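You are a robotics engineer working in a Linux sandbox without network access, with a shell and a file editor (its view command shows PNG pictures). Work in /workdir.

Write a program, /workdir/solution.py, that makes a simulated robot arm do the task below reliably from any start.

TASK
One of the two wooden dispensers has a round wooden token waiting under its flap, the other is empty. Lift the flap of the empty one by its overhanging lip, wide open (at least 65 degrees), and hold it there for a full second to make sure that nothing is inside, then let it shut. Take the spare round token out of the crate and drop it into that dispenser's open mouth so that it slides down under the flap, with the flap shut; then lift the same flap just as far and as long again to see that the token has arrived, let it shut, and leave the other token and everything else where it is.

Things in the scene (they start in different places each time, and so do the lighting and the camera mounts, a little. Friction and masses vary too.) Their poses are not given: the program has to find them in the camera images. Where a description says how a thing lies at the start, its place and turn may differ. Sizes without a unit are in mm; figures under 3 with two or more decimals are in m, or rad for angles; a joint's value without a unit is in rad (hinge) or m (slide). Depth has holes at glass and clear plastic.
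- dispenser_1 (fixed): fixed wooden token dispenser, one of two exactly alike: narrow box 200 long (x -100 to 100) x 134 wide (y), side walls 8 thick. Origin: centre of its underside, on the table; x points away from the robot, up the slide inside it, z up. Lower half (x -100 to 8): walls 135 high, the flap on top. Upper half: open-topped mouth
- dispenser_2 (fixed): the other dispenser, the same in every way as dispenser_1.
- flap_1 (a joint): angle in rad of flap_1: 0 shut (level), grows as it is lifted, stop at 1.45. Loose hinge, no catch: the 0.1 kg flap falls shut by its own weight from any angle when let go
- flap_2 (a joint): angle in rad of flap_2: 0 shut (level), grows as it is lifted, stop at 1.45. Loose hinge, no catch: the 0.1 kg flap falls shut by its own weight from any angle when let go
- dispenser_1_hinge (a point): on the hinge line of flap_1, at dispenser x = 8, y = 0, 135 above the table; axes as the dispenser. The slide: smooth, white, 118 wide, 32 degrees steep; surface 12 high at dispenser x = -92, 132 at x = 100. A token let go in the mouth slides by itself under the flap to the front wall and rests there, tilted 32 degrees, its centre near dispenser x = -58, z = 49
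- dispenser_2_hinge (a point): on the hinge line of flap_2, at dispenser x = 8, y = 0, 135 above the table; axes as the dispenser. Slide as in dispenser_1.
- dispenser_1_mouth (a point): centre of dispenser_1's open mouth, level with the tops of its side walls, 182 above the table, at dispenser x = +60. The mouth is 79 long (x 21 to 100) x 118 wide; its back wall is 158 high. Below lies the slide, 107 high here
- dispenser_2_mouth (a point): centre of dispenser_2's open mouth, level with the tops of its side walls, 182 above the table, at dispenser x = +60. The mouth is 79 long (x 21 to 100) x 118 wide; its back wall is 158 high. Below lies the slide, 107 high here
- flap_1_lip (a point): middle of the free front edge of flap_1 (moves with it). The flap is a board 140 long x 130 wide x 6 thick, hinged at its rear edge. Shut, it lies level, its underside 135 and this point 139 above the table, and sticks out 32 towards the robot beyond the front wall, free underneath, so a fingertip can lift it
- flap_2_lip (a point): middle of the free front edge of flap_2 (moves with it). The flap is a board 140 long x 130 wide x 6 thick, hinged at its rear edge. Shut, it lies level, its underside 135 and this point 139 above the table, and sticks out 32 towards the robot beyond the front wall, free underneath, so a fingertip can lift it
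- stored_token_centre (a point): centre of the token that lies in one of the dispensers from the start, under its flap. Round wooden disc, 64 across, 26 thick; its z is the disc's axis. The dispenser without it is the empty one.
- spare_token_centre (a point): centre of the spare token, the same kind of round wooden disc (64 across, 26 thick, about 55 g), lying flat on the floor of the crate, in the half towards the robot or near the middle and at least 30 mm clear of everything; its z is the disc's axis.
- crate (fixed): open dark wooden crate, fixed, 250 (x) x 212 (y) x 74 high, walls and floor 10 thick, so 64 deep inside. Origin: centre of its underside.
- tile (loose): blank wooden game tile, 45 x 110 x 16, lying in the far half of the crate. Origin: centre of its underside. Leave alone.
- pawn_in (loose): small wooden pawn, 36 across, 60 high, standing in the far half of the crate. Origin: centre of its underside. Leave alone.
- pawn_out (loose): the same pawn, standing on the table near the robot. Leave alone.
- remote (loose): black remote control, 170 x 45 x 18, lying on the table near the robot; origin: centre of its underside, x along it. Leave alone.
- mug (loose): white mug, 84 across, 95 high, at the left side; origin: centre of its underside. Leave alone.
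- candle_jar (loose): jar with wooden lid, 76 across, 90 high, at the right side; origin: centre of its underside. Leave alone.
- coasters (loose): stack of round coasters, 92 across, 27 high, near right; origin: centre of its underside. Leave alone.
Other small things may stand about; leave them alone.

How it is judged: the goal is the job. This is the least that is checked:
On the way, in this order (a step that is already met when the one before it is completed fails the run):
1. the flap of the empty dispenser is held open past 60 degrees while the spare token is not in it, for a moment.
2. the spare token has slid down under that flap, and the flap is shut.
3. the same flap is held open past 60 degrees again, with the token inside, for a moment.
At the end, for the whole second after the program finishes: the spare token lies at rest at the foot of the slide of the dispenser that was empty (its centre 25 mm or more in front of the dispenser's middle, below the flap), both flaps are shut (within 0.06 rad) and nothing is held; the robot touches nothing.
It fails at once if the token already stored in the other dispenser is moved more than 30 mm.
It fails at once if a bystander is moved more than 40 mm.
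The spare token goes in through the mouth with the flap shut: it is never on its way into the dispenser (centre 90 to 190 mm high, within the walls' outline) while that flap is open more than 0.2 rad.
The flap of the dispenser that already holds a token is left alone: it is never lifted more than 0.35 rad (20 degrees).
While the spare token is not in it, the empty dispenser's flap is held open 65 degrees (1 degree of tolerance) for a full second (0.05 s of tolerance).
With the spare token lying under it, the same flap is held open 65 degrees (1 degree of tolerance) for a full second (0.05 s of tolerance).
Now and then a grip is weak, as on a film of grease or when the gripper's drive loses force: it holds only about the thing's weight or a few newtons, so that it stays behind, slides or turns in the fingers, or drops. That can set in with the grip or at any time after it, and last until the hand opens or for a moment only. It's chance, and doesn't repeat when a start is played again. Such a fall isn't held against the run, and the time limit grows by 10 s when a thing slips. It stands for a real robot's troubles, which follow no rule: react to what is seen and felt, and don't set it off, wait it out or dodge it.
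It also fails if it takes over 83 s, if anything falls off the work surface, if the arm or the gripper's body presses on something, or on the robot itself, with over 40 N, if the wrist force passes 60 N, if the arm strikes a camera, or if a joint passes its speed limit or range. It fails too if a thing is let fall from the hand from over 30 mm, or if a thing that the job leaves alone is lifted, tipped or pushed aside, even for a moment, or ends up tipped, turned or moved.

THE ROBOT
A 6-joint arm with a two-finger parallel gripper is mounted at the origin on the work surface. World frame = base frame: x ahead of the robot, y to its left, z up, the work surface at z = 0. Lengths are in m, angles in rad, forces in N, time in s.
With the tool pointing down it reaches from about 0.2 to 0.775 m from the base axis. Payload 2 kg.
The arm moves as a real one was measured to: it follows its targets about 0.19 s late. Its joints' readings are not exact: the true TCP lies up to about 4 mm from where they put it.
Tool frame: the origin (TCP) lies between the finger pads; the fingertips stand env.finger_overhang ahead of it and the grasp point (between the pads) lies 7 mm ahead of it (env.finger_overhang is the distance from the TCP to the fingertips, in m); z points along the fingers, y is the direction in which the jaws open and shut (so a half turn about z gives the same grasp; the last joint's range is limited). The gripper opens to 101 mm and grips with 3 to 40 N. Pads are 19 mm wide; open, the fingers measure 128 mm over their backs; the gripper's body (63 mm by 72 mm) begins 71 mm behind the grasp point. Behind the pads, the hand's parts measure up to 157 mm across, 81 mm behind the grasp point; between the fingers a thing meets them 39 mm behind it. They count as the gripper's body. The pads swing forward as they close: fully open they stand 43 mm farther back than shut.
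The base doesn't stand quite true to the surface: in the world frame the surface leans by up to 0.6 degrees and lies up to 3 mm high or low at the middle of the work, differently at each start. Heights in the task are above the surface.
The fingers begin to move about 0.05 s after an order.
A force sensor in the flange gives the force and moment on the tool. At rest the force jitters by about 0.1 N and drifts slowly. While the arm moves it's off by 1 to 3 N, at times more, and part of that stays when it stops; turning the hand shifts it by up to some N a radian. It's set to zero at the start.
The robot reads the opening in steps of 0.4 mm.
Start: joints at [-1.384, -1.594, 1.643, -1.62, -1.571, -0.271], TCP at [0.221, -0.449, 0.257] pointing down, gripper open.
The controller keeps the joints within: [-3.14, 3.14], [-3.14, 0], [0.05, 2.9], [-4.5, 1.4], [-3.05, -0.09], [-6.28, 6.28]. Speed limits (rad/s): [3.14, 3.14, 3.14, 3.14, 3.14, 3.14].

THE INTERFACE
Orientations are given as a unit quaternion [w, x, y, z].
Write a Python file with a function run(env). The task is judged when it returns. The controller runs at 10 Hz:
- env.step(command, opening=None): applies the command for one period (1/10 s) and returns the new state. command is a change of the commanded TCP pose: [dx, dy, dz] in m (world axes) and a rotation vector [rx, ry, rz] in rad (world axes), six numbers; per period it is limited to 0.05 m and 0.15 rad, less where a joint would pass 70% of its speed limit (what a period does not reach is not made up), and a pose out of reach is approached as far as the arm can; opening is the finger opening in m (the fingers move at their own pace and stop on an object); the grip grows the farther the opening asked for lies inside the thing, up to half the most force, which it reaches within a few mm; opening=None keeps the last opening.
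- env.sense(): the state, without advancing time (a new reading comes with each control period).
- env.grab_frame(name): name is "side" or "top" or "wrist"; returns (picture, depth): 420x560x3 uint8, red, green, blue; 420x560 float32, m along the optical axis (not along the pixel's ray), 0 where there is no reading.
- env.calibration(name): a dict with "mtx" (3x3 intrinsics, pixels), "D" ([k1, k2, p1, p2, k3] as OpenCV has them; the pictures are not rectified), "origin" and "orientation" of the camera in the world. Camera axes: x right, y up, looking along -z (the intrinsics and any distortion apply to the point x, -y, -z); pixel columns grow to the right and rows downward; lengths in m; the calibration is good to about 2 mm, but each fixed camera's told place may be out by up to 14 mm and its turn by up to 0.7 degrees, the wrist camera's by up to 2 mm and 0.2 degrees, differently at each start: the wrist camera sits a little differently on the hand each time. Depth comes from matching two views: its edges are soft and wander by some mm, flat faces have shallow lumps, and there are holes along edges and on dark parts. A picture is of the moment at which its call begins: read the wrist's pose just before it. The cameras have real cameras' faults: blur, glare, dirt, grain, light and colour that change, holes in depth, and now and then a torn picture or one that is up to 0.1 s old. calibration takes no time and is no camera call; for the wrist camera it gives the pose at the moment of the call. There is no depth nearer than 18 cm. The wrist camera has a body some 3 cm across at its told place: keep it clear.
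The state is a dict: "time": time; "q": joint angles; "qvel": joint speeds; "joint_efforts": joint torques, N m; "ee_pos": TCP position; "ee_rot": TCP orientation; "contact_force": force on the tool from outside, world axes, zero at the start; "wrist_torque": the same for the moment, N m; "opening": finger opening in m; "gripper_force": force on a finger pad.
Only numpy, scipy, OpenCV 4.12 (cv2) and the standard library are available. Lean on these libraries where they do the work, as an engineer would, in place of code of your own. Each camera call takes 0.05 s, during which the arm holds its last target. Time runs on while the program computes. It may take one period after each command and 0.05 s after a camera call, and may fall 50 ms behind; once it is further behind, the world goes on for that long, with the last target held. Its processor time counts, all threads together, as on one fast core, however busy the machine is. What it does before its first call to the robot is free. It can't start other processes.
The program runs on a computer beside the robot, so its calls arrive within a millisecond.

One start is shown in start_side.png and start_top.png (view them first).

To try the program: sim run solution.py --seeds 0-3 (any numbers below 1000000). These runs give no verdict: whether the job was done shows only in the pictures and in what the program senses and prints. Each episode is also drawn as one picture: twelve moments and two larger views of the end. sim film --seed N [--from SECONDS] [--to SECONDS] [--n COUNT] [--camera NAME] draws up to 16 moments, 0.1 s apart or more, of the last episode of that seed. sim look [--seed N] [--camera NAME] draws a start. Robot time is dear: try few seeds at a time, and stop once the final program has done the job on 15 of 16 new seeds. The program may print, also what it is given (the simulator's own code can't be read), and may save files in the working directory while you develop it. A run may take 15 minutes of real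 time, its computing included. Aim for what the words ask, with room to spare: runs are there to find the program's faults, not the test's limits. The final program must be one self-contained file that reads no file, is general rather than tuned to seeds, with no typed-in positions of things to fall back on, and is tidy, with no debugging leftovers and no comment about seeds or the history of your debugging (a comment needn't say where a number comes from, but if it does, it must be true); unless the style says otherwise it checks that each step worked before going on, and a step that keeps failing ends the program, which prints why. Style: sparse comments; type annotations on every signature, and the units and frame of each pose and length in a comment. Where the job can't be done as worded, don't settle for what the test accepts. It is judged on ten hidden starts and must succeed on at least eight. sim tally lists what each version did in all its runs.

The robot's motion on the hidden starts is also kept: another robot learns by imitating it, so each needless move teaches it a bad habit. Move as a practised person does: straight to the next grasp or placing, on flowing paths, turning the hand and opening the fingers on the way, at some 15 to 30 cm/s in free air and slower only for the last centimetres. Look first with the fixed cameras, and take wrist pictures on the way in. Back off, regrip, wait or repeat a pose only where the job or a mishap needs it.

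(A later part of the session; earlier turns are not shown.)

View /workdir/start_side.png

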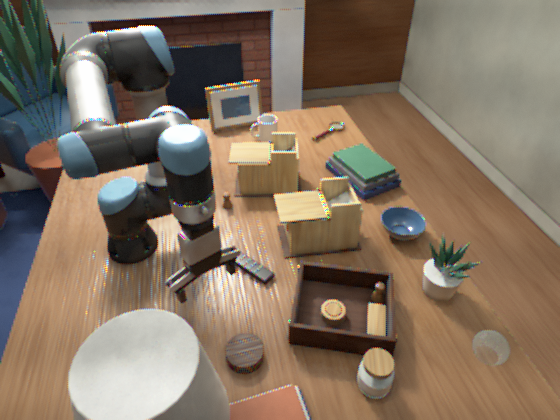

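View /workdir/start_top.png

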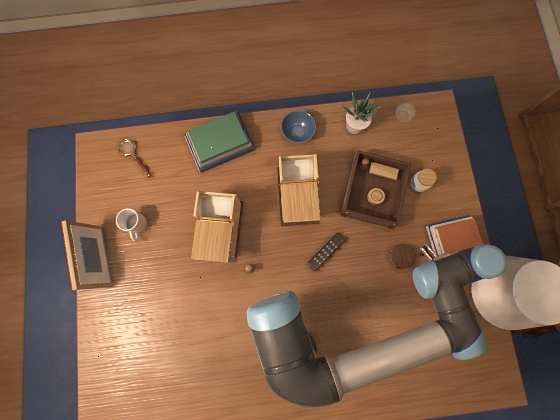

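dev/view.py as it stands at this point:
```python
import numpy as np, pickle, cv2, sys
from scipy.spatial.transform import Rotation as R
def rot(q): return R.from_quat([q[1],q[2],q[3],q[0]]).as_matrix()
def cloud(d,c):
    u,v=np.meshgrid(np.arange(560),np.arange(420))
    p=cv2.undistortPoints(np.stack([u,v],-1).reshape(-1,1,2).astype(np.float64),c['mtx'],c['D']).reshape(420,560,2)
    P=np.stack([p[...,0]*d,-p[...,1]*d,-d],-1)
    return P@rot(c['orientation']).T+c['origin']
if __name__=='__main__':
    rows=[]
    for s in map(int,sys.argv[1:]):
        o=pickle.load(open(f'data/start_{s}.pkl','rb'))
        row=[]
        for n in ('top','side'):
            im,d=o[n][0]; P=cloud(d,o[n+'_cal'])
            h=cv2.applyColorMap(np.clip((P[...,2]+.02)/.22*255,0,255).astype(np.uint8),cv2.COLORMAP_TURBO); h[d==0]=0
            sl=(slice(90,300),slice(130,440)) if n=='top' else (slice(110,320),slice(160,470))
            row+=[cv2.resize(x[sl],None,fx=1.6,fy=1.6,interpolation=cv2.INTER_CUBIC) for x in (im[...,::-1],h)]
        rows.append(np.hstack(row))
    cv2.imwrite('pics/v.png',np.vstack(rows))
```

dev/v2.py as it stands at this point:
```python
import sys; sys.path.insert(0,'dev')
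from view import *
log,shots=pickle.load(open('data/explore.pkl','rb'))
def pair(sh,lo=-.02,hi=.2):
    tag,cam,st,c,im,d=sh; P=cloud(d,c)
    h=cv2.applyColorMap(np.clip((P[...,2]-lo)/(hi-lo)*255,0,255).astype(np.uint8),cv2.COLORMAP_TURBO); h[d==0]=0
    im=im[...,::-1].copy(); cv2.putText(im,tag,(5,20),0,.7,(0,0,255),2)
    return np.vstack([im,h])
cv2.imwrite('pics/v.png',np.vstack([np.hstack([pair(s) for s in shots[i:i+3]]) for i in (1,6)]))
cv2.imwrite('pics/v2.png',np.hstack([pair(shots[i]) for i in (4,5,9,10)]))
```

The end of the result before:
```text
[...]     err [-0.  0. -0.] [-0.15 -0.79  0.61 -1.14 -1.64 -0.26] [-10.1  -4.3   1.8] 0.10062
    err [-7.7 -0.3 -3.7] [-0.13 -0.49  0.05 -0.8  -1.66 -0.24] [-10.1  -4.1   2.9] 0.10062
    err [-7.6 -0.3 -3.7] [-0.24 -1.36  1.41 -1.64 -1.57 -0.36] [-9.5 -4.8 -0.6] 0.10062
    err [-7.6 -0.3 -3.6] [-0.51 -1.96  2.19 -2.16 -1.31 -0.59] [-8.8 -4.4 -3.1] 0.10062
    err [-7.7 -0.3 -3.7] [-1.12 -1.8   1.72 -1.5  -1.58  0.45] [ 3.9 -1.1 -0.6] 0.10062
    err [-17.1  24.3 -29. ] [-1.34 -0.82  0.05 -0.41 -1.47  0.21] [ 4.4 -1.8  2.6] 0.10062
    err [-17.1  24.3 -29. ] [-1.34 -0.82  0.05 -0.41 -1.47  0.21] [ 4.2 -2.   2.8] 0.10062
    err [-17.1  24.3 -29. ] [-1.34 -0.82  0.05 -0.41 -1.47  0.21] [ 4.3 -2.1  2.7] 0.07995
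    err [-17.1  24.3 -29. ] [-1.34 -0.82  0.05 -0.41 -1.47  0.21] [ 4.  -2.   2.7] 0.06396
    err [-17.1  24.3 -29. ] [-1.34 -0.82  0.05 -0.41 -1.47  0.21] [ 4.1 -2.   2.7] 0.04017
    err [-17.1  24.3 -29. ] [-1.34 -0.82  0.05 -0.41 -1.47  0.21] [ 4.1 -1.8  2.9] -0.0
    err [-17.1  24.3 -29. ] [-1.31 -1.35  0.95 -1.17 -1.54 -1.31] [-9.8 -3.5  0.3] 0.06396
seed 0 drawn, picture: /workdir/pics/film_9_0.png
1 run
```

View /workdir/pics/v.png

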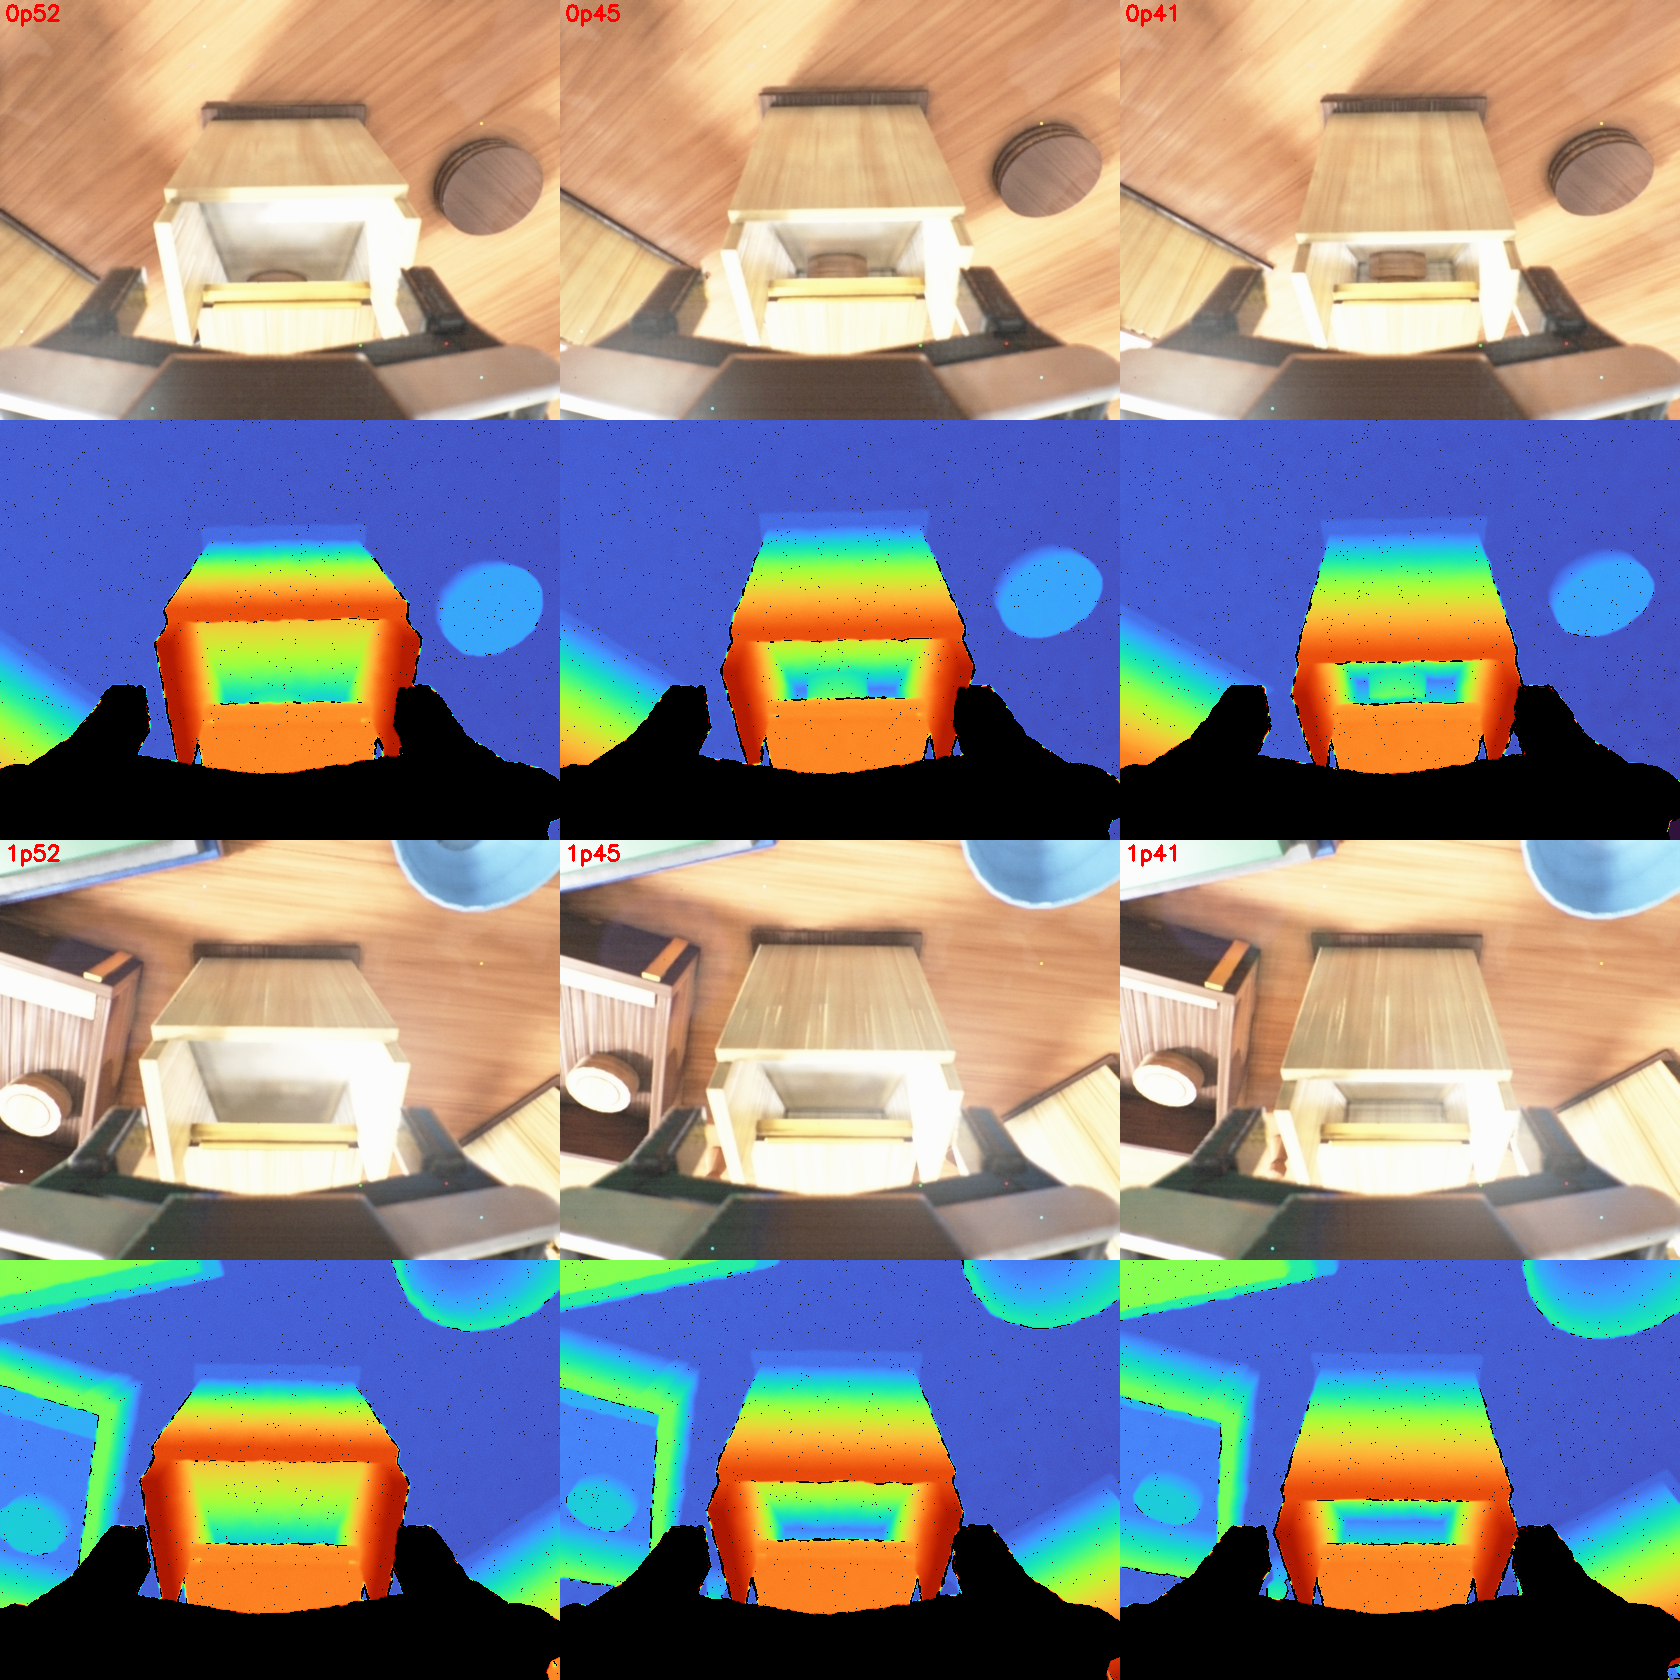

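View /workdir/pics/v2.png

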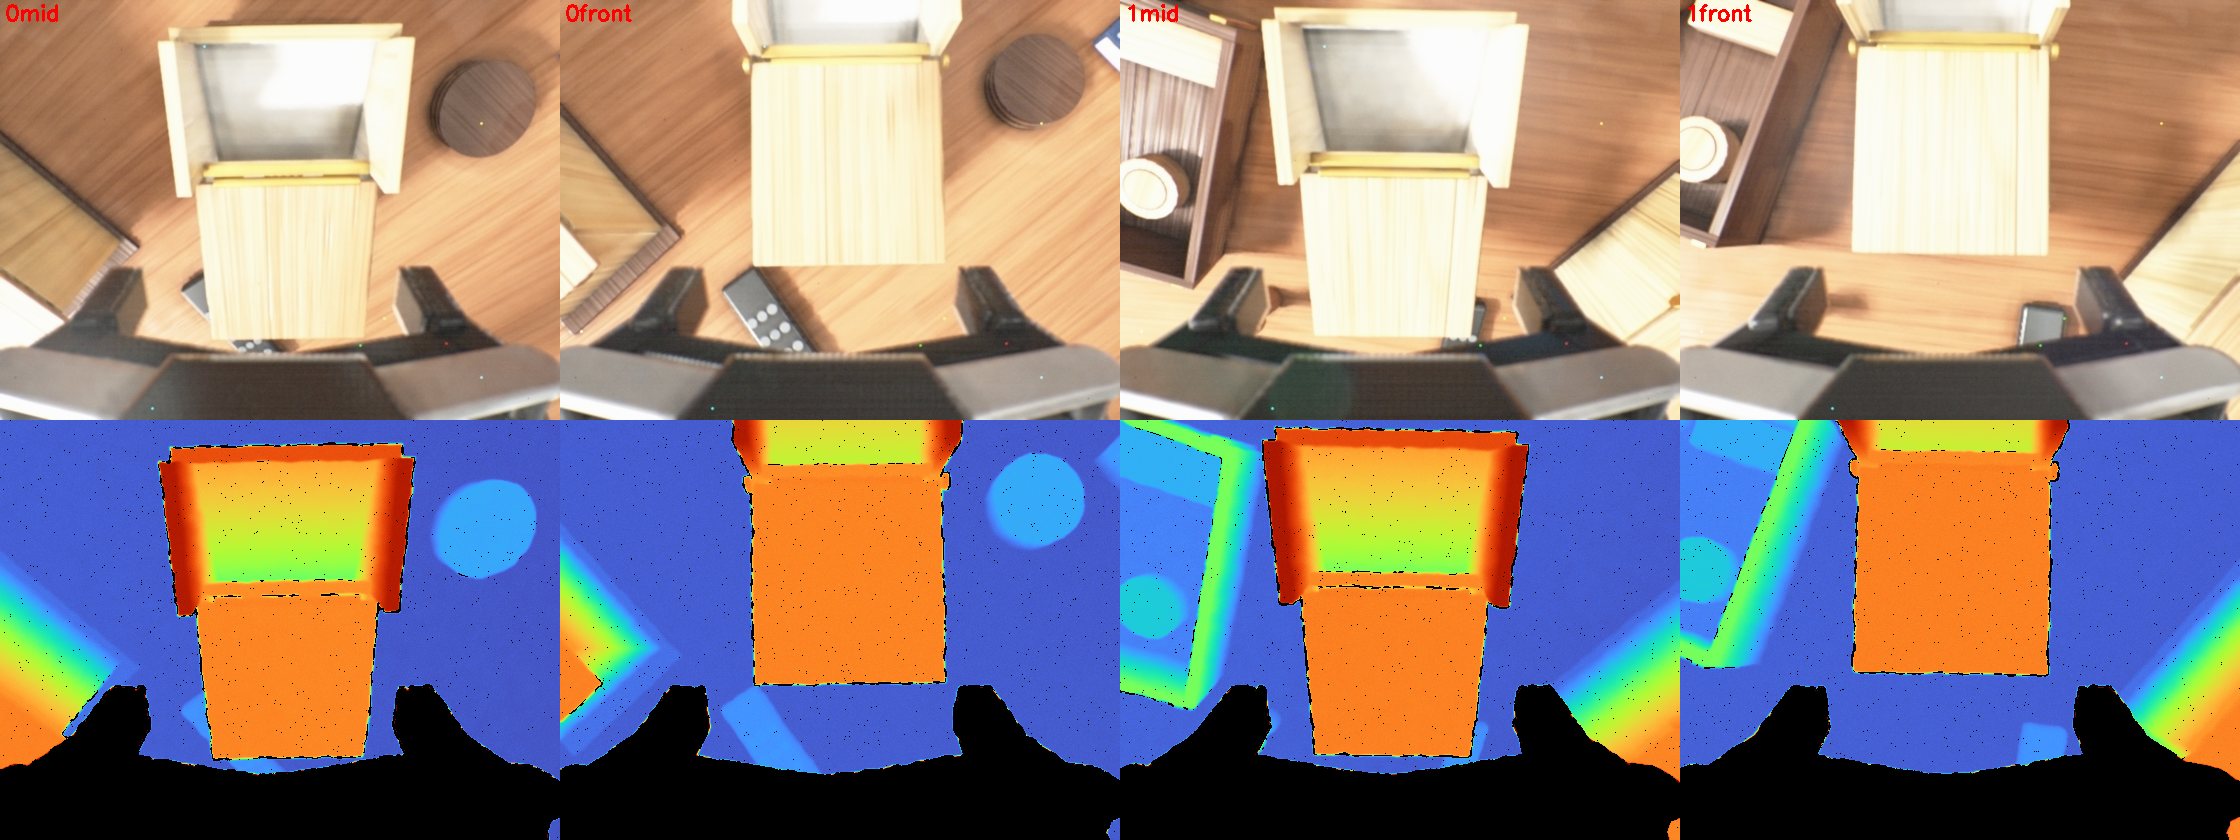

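```bash
cd /workdir; cat > dev/v3.py <<'E'
import sys; sys.path.insert(0,'dev')
from view import *
log,shots=pickle.load(open('data/explore.pkl','rb'))
S={s[0]:s for s in shots}
def plot(pts,ij,lim,sc,col=None,im=None):
    W=int((lim[1]-lim[0])*sc); Hh=int((lim[3]-lim[2])*sc)
    if im is None:
        im=np.full((Hh,W,3),255,np.uint8)
        for g in range(-300,400,10):
            c=(200,200,200) if g%50 else (120,120,255)
            cv2.line(im,(int((g-lim[0])*sc),0),(int((g-lim[0])*sc),Hh),c); cv2.line(im,(0,int((lim[3]-g)*sc)),(W,int((lim[3]-g)*sc)),c)
            if g%50==0: cv2.putText(im,str(g),(int((g-lim[0])*sc),12),0,.4,0); cv2.putText(im,str(g),(0,int((lim[3]-g)*sc)),0,.4,0)
    u=((pts[:,ij[0]]*1000-lim[0])*sc).astype(int); v=((lim[3]-pts[:,ij[1]]*1000)*sc).astype(int); m=(u>=0)&(u<W)&(v>=0)&(v<Hh)
    im[v[m],u[m]]=col or (0,0,0); return im
if __name__=='__main__':
  row=[];row2=[];row3=[]
  for t in ('g0.101','g0.08','g0.064','g0.0','gs'):
    _,_,st,c,im,d=S[t]
    q=rot(c['orientation']).T@(st['ee_pos']-c['origin']); u=int(c['mtx'][0,2]+428*q[0]/-q[2]); v=int(c['mtx'][1,2]-428*q[1]/-q[2])
    row.append(cv2.resize(np.pad(im,((200,200),(200,200),(0,0)))[v+100:v+240,u+130:u+270,::-1],(420,420),interpolation=cv2.INTER_CUBIC))
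    P=(cloud(d,c)[d>0]-st['ee_pos'])@rot(st['ee_rot']); P=P[np.abs(P).max(1)<.17]
    row2.append(cv2.dilate(255-plot(P,(1,2) if t!='gs' else (0,2),(-105,105,-160,50),2),np.ones((2,2))))
  for t in ('w0.101','w0.08','w0.064','w0.04','w0.0'): row3.append(cv2.resize(S[t][4][...,::-1],(420,315)))
  cv2.imwrite('pics/v.png',np.vstack([np.hstack(row),np.hstack(row2),np.hstack(row3)]))
  rows=[]
  for k,(x,y,yaw) in enumerate([(.481,-.294,-37),(.601,-.010,7)]):
    Z=R.from_euler('z',yaw,degrees=True); o=np.array([x,y,0])+Z.apply([.012,0,0]); a=b=None
    for t,col in zip(('p45','mid','front'),((255,0,0),(0,140,0),(0,0,255))):
        _,_,st,c,im,d=S[f'{k}{t}']; P=Z.inv().apply(cloud(d,c)[d>0]-o)
        a=plot(P[abs(P[:,1])<.02],(0,2),(-150,130,-10,200),3.5,col,a)
        b=plot(P[(P[:,2]>.13)],(0,1),(-150,130,-105,105),3.5,col,b)
    rows.append(np.hstack([a,b]))
  cv2.imwrite('pics/v2.png',np.vstack(rows))
E
python3 dev/v3.py
```

View /workdir/pics/v.png

View /workdir/pics/v2.png

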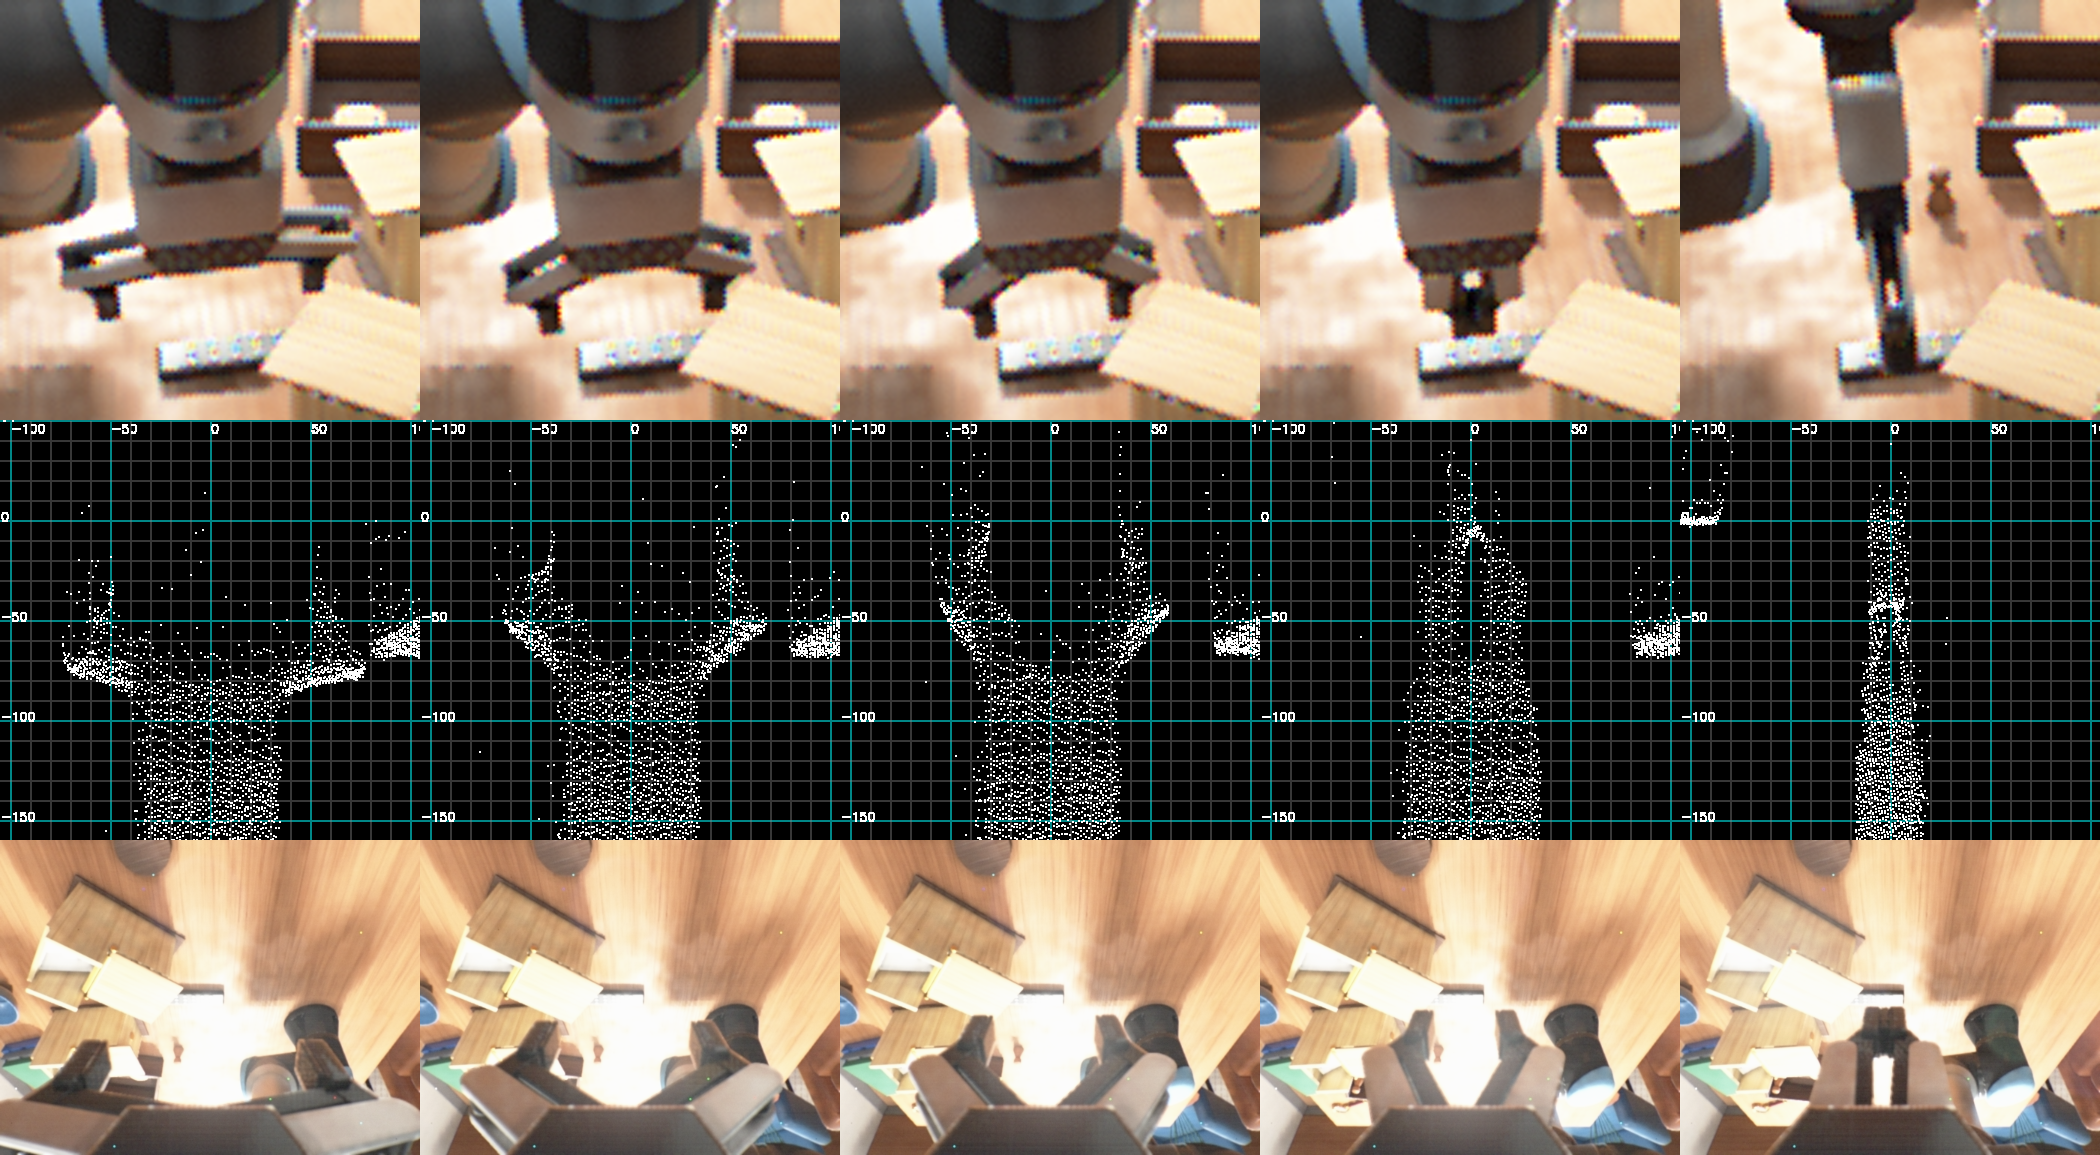

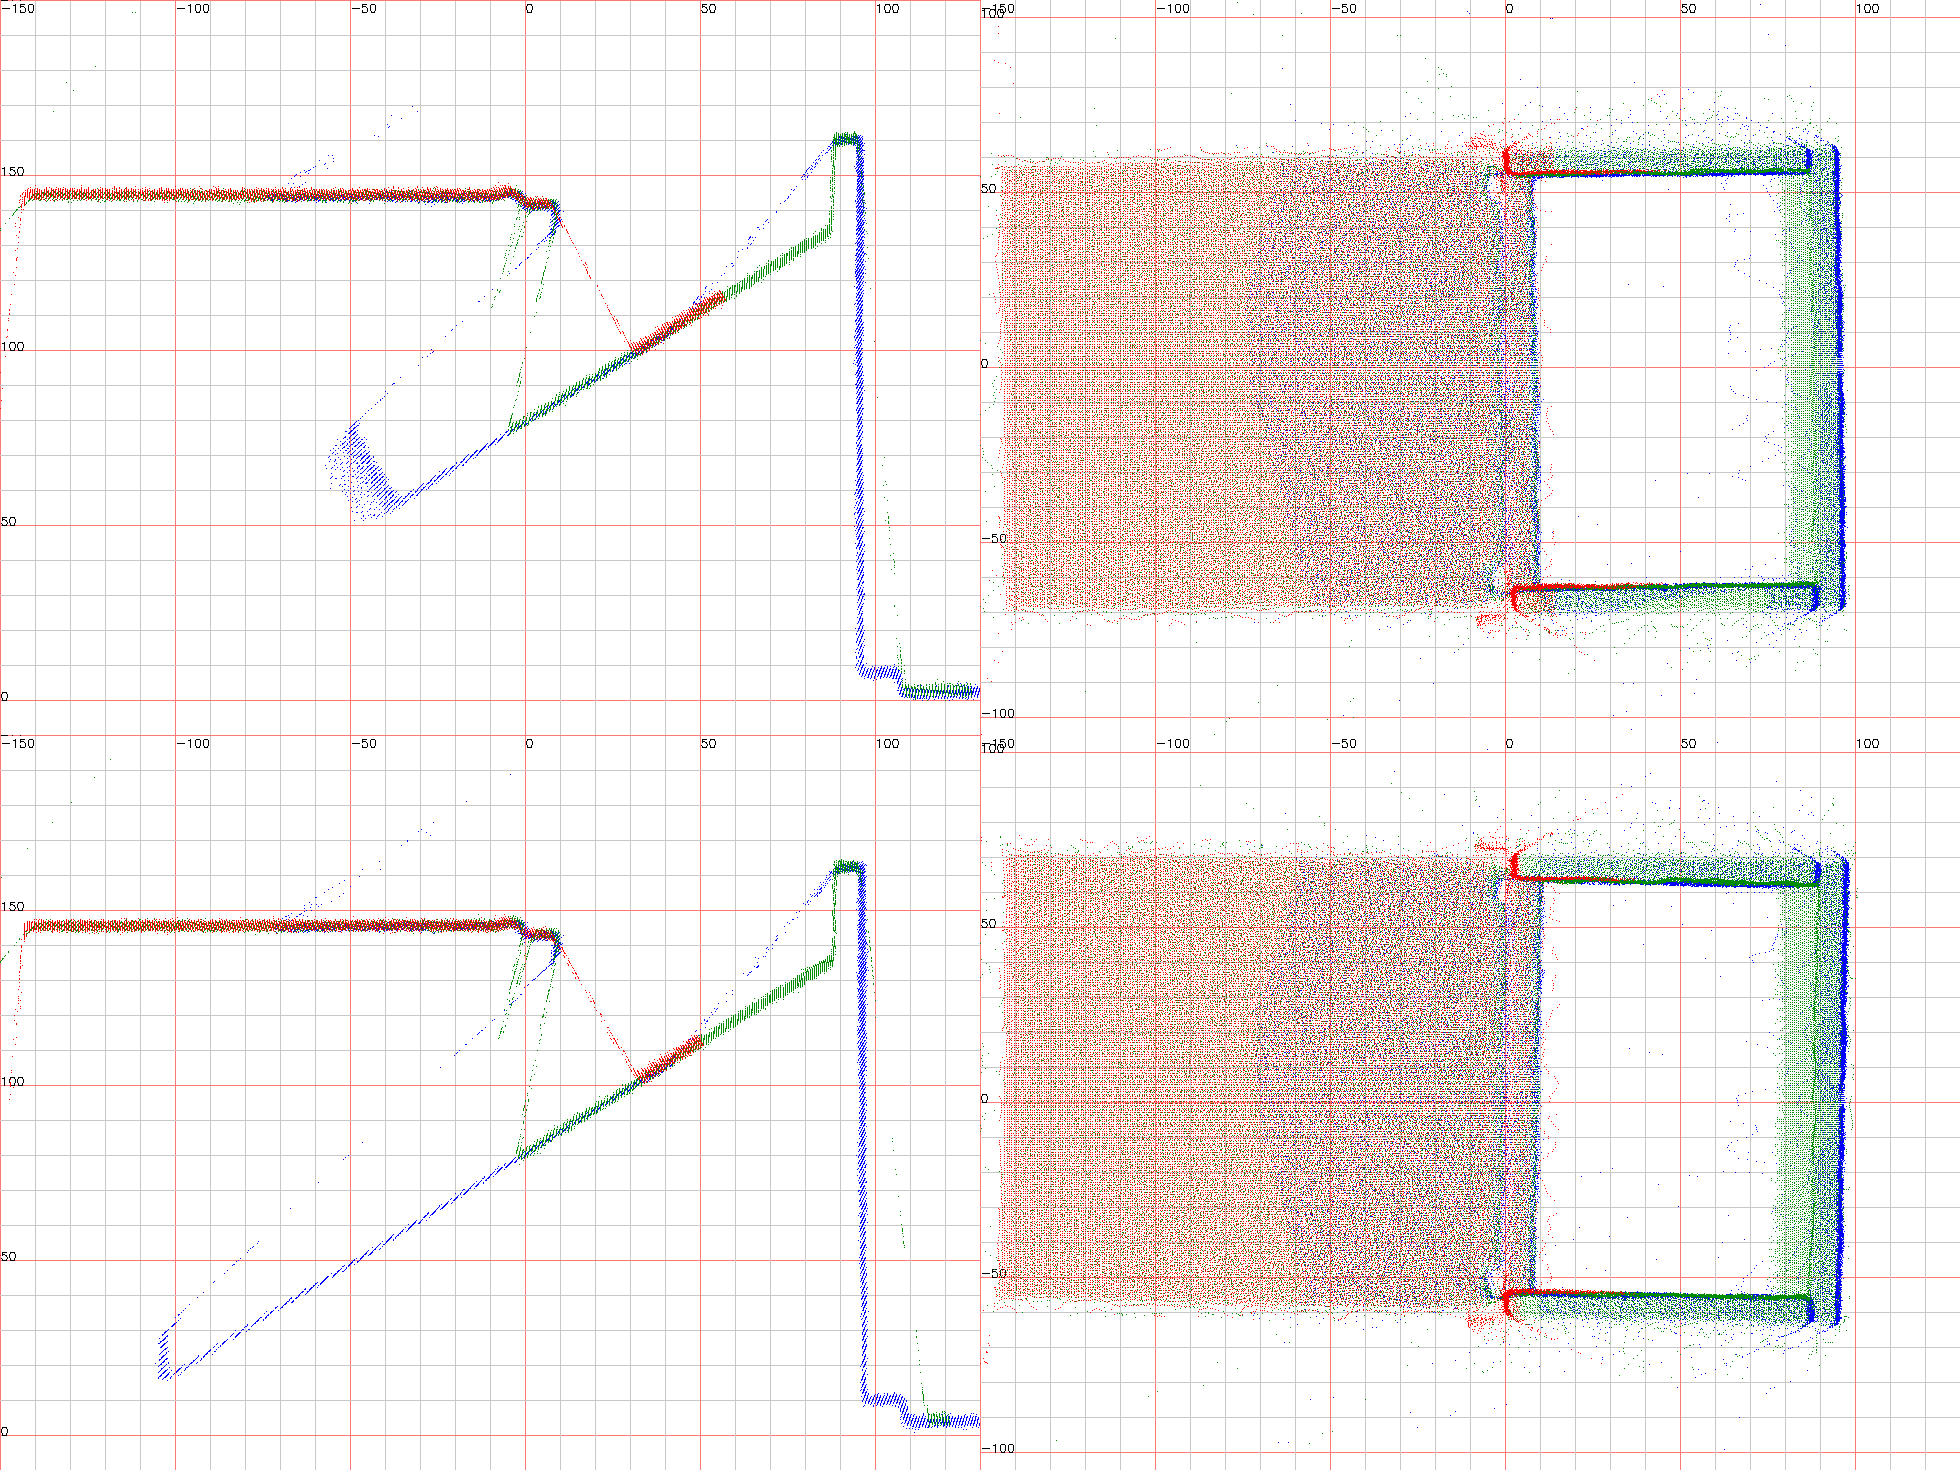

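```bash
cd /workdir; cat > dev/v4.py <<'E'
import sys; sys.path.insert(0,'dev')
from v3 import *
out=[]
for t in ('w0.101','w0.08','w0.064','w0.0'):
    _,_,st,c,im,d=S[t]; sc=5
    y,z=np.meshgrid(np.arange(-90,90,1/sc),np.arange(35,-85,-1/sc))
    P=np.stack([np.full_like(y,9.5),y,z],-1).reshape(-1,3)/1000@rot(st['ee_rot']).T+st['ee_pos']
    q=(P-c['origin'])@rot(c['orientation'])*[1,-1,-1]
    uv=cv2.projectPoints(q,np.zeros(3),np.zeros(3),c['mtx'],c['D'])[0].reshape(*y.shape,2).astype(np.float32)
    o=cv2.remap(im[...,::-1].copy(),uv,None,cv2.INTER_CUBIC)
    for g in range(-90,90,10):
        cv2.line(o,((g+90)*sc,0),((g+90)*sc,900),(0,200,0) if g%50 else (0,0,255)); cv2.line(o,(0,(35-g)*sc),(900,(35-g)*sc),(0,200,0) if g%50 else (0,0,255))
    out.append(o)
cv2.imwrite('pics/v.png',np.vstack([np.hstack(out[:2]),np.hstack(out[2:])]))
for i in list(range(0,30))+list(range(len(log)-72,len(log)-18,1)):
    p,q,st=log[i]; print(i,round(st['time'],2),(p*1000).round(1),(st['ee_pos']*1000).round(1),st['contact_force'].round(1),round(st['opening'],4))
E
python3 dev/v4.py
```

View /workdir/pics/v.png

```text
0 0.15 [ 222.6 -448.   256.8] [ 221.1 -448.5  257. ] [-0.2  0.1 -0. ] 0.1006
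1 0.25 [ 227.1 -446.7  256.1] [ 222.  -448.2  256.9] [-0.6 -0.3 -0.1] 0.1006
2 0.35 [ 234.4 -444.5  255. ] [ 224.7 -447.4  256.4] [-0.8  0.3  0.4] 0.1006
3 0.45 [ 244.1 -441.5  253.6] [ 229.9 -445.9  255.7] [-0.7 -0.2  0.2] 0.1006
4 0.55 [ 256.  -437.9  251.8] [ 237.6 -443.6  254.6] [-1.1  0.1 -0.8] 0.1006
5 0.65 [ 269.9 -433.8  249.7] [ 247.6 -440.7  253.1] [-1.1  0.8  0.4] 0.1006
6 0.75 [ 285.4 -429.1  247.4] [ 259.7 -437.1  251.3] [-2.  -0.3  0.5] 0.1006
7 0.85 [ 302.4 -423.9  244.9] [ 273.8 -432.9  249.2] [-0.9 -0.7  0.2] 0.1006
8 0.95 [ 320.5 -418.5  242.2] [ 289.4 -428.3  246.9] [-1.9 -0.7 -0.3] 0.1006
9 1.05 [ 339.5 -412.7  239.4] [ 306.4 -423.2  244.4] [-1.7  0.2  0. ] 0.1006
10 1.15 [ 359.2 -406.8  236.5] [ 324.5 -417.8  241.8] [-1.3  0.1 -0. ] 0.1006
11 1.25 [ 379.3 -400.7  233.5] [ 343.5 -412.1  239. ] [-2.4  0.   0.4] 0.1006
12 1.35 [ 399.5 -394.6  230.5] [ 363.1 -406.2  236.1] [-2.7  0.6 -1. ] 0.1006
13 1.45 [ 419.6 -388.6  227.6] [ 383.1 -400.2  233.2] [-2.6 -0.7 -0. ] 0.1006
14 1.55 [ 439.3 -382.6  224.6] [ 403.1 -394.2  230.2] [-2.9  0.8  0.2] 0.1006
15 1.65 [ 458.3 -376.9  221.8] [ 422.9 -388.2  227.3] [-2.4  1.2  0.6] 0.1006
16 1.75 [ 476.4 -371.4  219.1] [ 442.3 -382.4  224.4] [-3.1  1.  -0.5] 0.1006
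17 1.85 [ 493.4 -366.3  216.6] [ 461.1 -376.7  221.7] [-2.7  0.  -0.1] 0.1006
18 1.95 [ 508.9 -361.6  214.3] [ 478.9 -371.2  219. ] [-2.4  0.5 -0.2] 0.1006
19 2.05 [ 522.8 -357.4  212.3] [ 495.4 -366.2  216.5] [-2.7  0.1  0.4] 0.1006
20 2.15 [ 534.7 -353.8  210.5] [ 510.5 -361.5  214.3] [-4.4  0.8 -0.1] 0.1006
21 2.25 [ 544.4 -350.9  209.1] [ 523.9 -357.4  212.2] [-4.1  0.   1. ] 0.1006
22 2.35 [ 551.7 -348.7  208. ] [ 535.2 -353.9  210.5] [-4.  -0.3 -0.2] 0.1006
23 2.45 [ 556.2 -347.3  207.3] [ 544.4 -351.1  209.1] [-4.4  0.6  0.3] 0.1006
24 2.55 [ 557.8 -346.9  207.1] [ 551.  -349.   208.1] [-4.3 -0.1  0.4] 0.1006
25 2.65 [ 557.8 -346.9  207.1] [ 554.9 -347.8  207.5] [-3.9 -0.1  0.3] 0.1006
26 2.75 [ 557.8 -346.9  207.1] [ 556.7 -347.2  207.2] [-4.8 -0.   0.1] 0.1006
27 2.85 [ 557.8 -346.9  207.1] [ 557.4 -347.   207.1] [-4.9 -0.5  0.4] 0.1006
28 2.95 [ 557.8 -346.9  207.1] [ 557.7 -346.9  207.1] [-4.7 -0.1  0.4] 0.1006
29 3.05 [ 557.8 -346.9  207.1] [ 557.8 -346.9  207.1] [-4.5 -0.2  0.3] 0.1006
279 28.75 [ 300. -520.  450.] [ 282.9 -495.7  421. ] [ 4.  -2.   2.7] 0.064
280 28.95 [ 300. -520.  450.] [ 282.9 -495.7  421. ] [ 4.3 -1.9  2.5] 0.0589
281 29.05 [ 300. -520.  450.] [ 282.9 -495.7  421. ] [ 3.9 -1.7  2.7] 0.0464
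282 29.15 [ 300. -520.  450.] [ 282.9 -495.7  421. ] [ 4.2 -2.   2.8] 0.0402
283 29.25 [ 300. -520.  450.] [ 282.9 -495.7  421. ] [ 3.9 -1.7  2.9] 0.0402
284 29.35 [ 300. -520.  450.] [ 282.9 -495.7  421. ] [ 4.3 -1.8  3.2] 0.0402
285 29.45 [ 300. -520.  450.] [ 282.9 -495.7  421. ] [ 3.9 -1.8  2.9] 0.0402
286 29.55 [ 300. -520.  450.] [ 282.9 -495.7  421. ] [ 4.1 -2.   2.8] 0.0402
287 29.65 [ 300. -520.  450.] [ 282.9 -495.7  421. ] [ 4.2 -1.9  2.7] 0.0402
288 29.75 [ 300. -520.  450.] [ 282.9 -495.7  421. ] [ 4.3 -1.8  2.9] 0.0402
289 29.85 [ 300. -520.  450.] [ 282.9 -495.7  421. ] [ 4.4 -1.8  2.8] 0.0402
290 29.95 [ 300. -520.  450.] [ 282.9 -495.7  421. ] [ 4.1 -2.   2.7] 0.0402
291 30.05 [ 300. -520.  450.] [ 282.9 -495.7  421. ] [ 4.2 -1.6  2.8] 0.0402
292 30.15 [ 300. -520.  450.] [ 282.9 -495.7  421. ] [ 4.  -2.1  2.9] 0.0402
293 30.25 [ 300. -520.  450.] [ 282.9 -495.7  421. ] [ 4.1 -2.   2.7] 0.0402
294 30.45 [ 300. -520.  450.] [ 282.9 -495.7  421. ] [ 4.1 -2.   2.8] 0.0351
295 30.55 [ 300. -520.  450.] [ 282.9 -495.7  421. ] [ 4.2 -2.3  2.7] 0.0222
296 30.65 [ 300. -520.  450.] [ 282.9 -495.7  421. ] [ 4.4 -1.8  2.9] 0.0097
297 30.75 [ 300. -520.  450.] [ 282.9 -495.7  421. ] [ 4.1 -1.9  3. ] 0.0
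298 30.85 [ 300. -520.  450.] [ 282.9 -495.7  421. ] [ 4.4 -1.9  2.9] -0.0
299 30.95 [ 300. -520.  450.] [ 282.9 -495.7  421. ] [ 4.1 -2.   3.1] -0.0
300 31.05 [ 300. -520.  450.] [ 282.9 -495.7  421. ] [ 4.  -1.7  2.8] -0.0
301 31.15 [ 300. -520.  450.] [ 282.9 -495.7  421. ] [ 4.2 -2.   3. ] -0.0
302 31.25 [ 300. -520.  450.] [ 282.9 -495.7  421. ] [ 4.3 -2.   2.7] -0.0
303 31.35 [ 300. -520.  450.] [ 282.9 -495.7  421. ] [ 4.2 -1.9  2.8] -0.0
304 31.45 [ 300. -520.  450.] [ 282.9 -495.7  421. ] [ 4.3 -2.   3. ] -0.0
305 31.55 [ 300. -520.  450.] [ 282.9 -495.7  421. ] [ 4.3 -2.   3.1] -0.0
306 31.65 [ 300. -520.  450.] [ 282.9 -495.7  421. ] [ 4.2 -2.2  2.9] -0.0
307 31.75 [ 300. -520.  450.] [ 282.9 -495.7  421. ] [ 4.1 -1.8  2.9] -0.0
308 31.95 [ 300. -520.  450.] [ 282.9 -495.7  421. ] [ 3.9 -1.8  3. ] 0.0051
309 32.05 [ 300. -520.  450.] [ 282.9 -495.7  421. ] [ 4.  -1.9  3.1] 0.0175
310 32.15 [ 300. -520.  450.] [ 282.9 -495.8  421. ] [ 4.  -1.9  3.4] 0.0304
311 32.25 [ 300. -520.  450.] [ 282.9 -495.8  421. ] [ 4.  -1.7  2.9] 0.0433
312 32.35 [ 300. -520.  450.] [ 282.9 -495.8  421. ] [ 3.1 -1.3  3.1] 0.0558
313 32.45 [ 300. -520.  450.] [ 282.9 -495.8  421. ] [ 3.4 -1.3  2.6] 0.064
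314 32.55 [ 300. -520.  450.] [ 282.9 -495.8  421. ] [ 3.3 -1.5  2.9] 0.064
315 32.65 [ 300. -520.  450.] [ 282.9 -495.8  421. ] [ 3.2 -1.9  3.3] 0.064
316 32.75 [ 300. -520.  450.] [ 282.9 -495.8  421. ] [ 3.  -0.9  3.8] 0.064
317 32.85 [ 300. -520.  450.] [ 282.9 -495.8  421. ] [ 1.6 -0.9  2.8] 0.064
318 32.95 [ 300. -520.  450.] [ 282.9 -495.8  421. ] [ 2.1 -0.8  2.6] 0.064
319 33.05 [ 300. -520.  450.] [ 282.9 -495.8  421. ] [ 1.7 -0.1  3.1] 0.064
320 33.15 [ 300. -520.  450.] [ 282.9 -495.8  421. ] [2.  0.2 2.5] 0.064
321 33.25 [ 300. -520.  450.] [ 282.9 -495.8  421.1] [1.4 0.2 2.6] 0.064
322 33.35 [ 300. -520.  450.] [ 282.9 -495.8  421.1] [ 1.2 -0.2  2.7] 0.064
323 33.45 [ 300. -520.  450.] [ 282.9 -495.8  421.1] [-0.5  0.9  2.4] 0.064
324 33.55 [ 300. -520.  450.] [ 282.9 -495.8  421.1] [-1.   0.1  2.2] 0.064
325 33.65 [ 300. -520.  450.] [ 282.9 -495.8  421.1] [-0.7  0.5  2.4] 0.064
326 33.75 [ 300. -520.  450.] [ 282.9 -495.8  421.1] [-1.7  0.2  1.5] 0.064
327 33.85 [ 300. -520.  450.] [ 282.9 -495.8  421.1] [-2.1 -0.5  2.7] 0.064
328 33.95 [ 300. -520.  450.] [ 282.9 -495.8  421.1] [-3.3 -0.   2.3] 0.064
329 34.05 [ 300. -520.  450.] [ 282.9 -495.8  421.1] [-3.5  0.3  1.8] 0.064
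330 34.15 [ 300. -520.  450.] [ 282.9 -495.8  421.1] [-3.7  0.1  1.9] 0.064
331 34.25 [ 300. -520.  450.] [ 282.9 -495.8  421.1] [-5.  -0.6  1.7] 0.064
332 34.35 [ 300. -520.  450.] [ 282.9 -495.8  421.1] [-4.4 -0.5  1.3] 0.064
```

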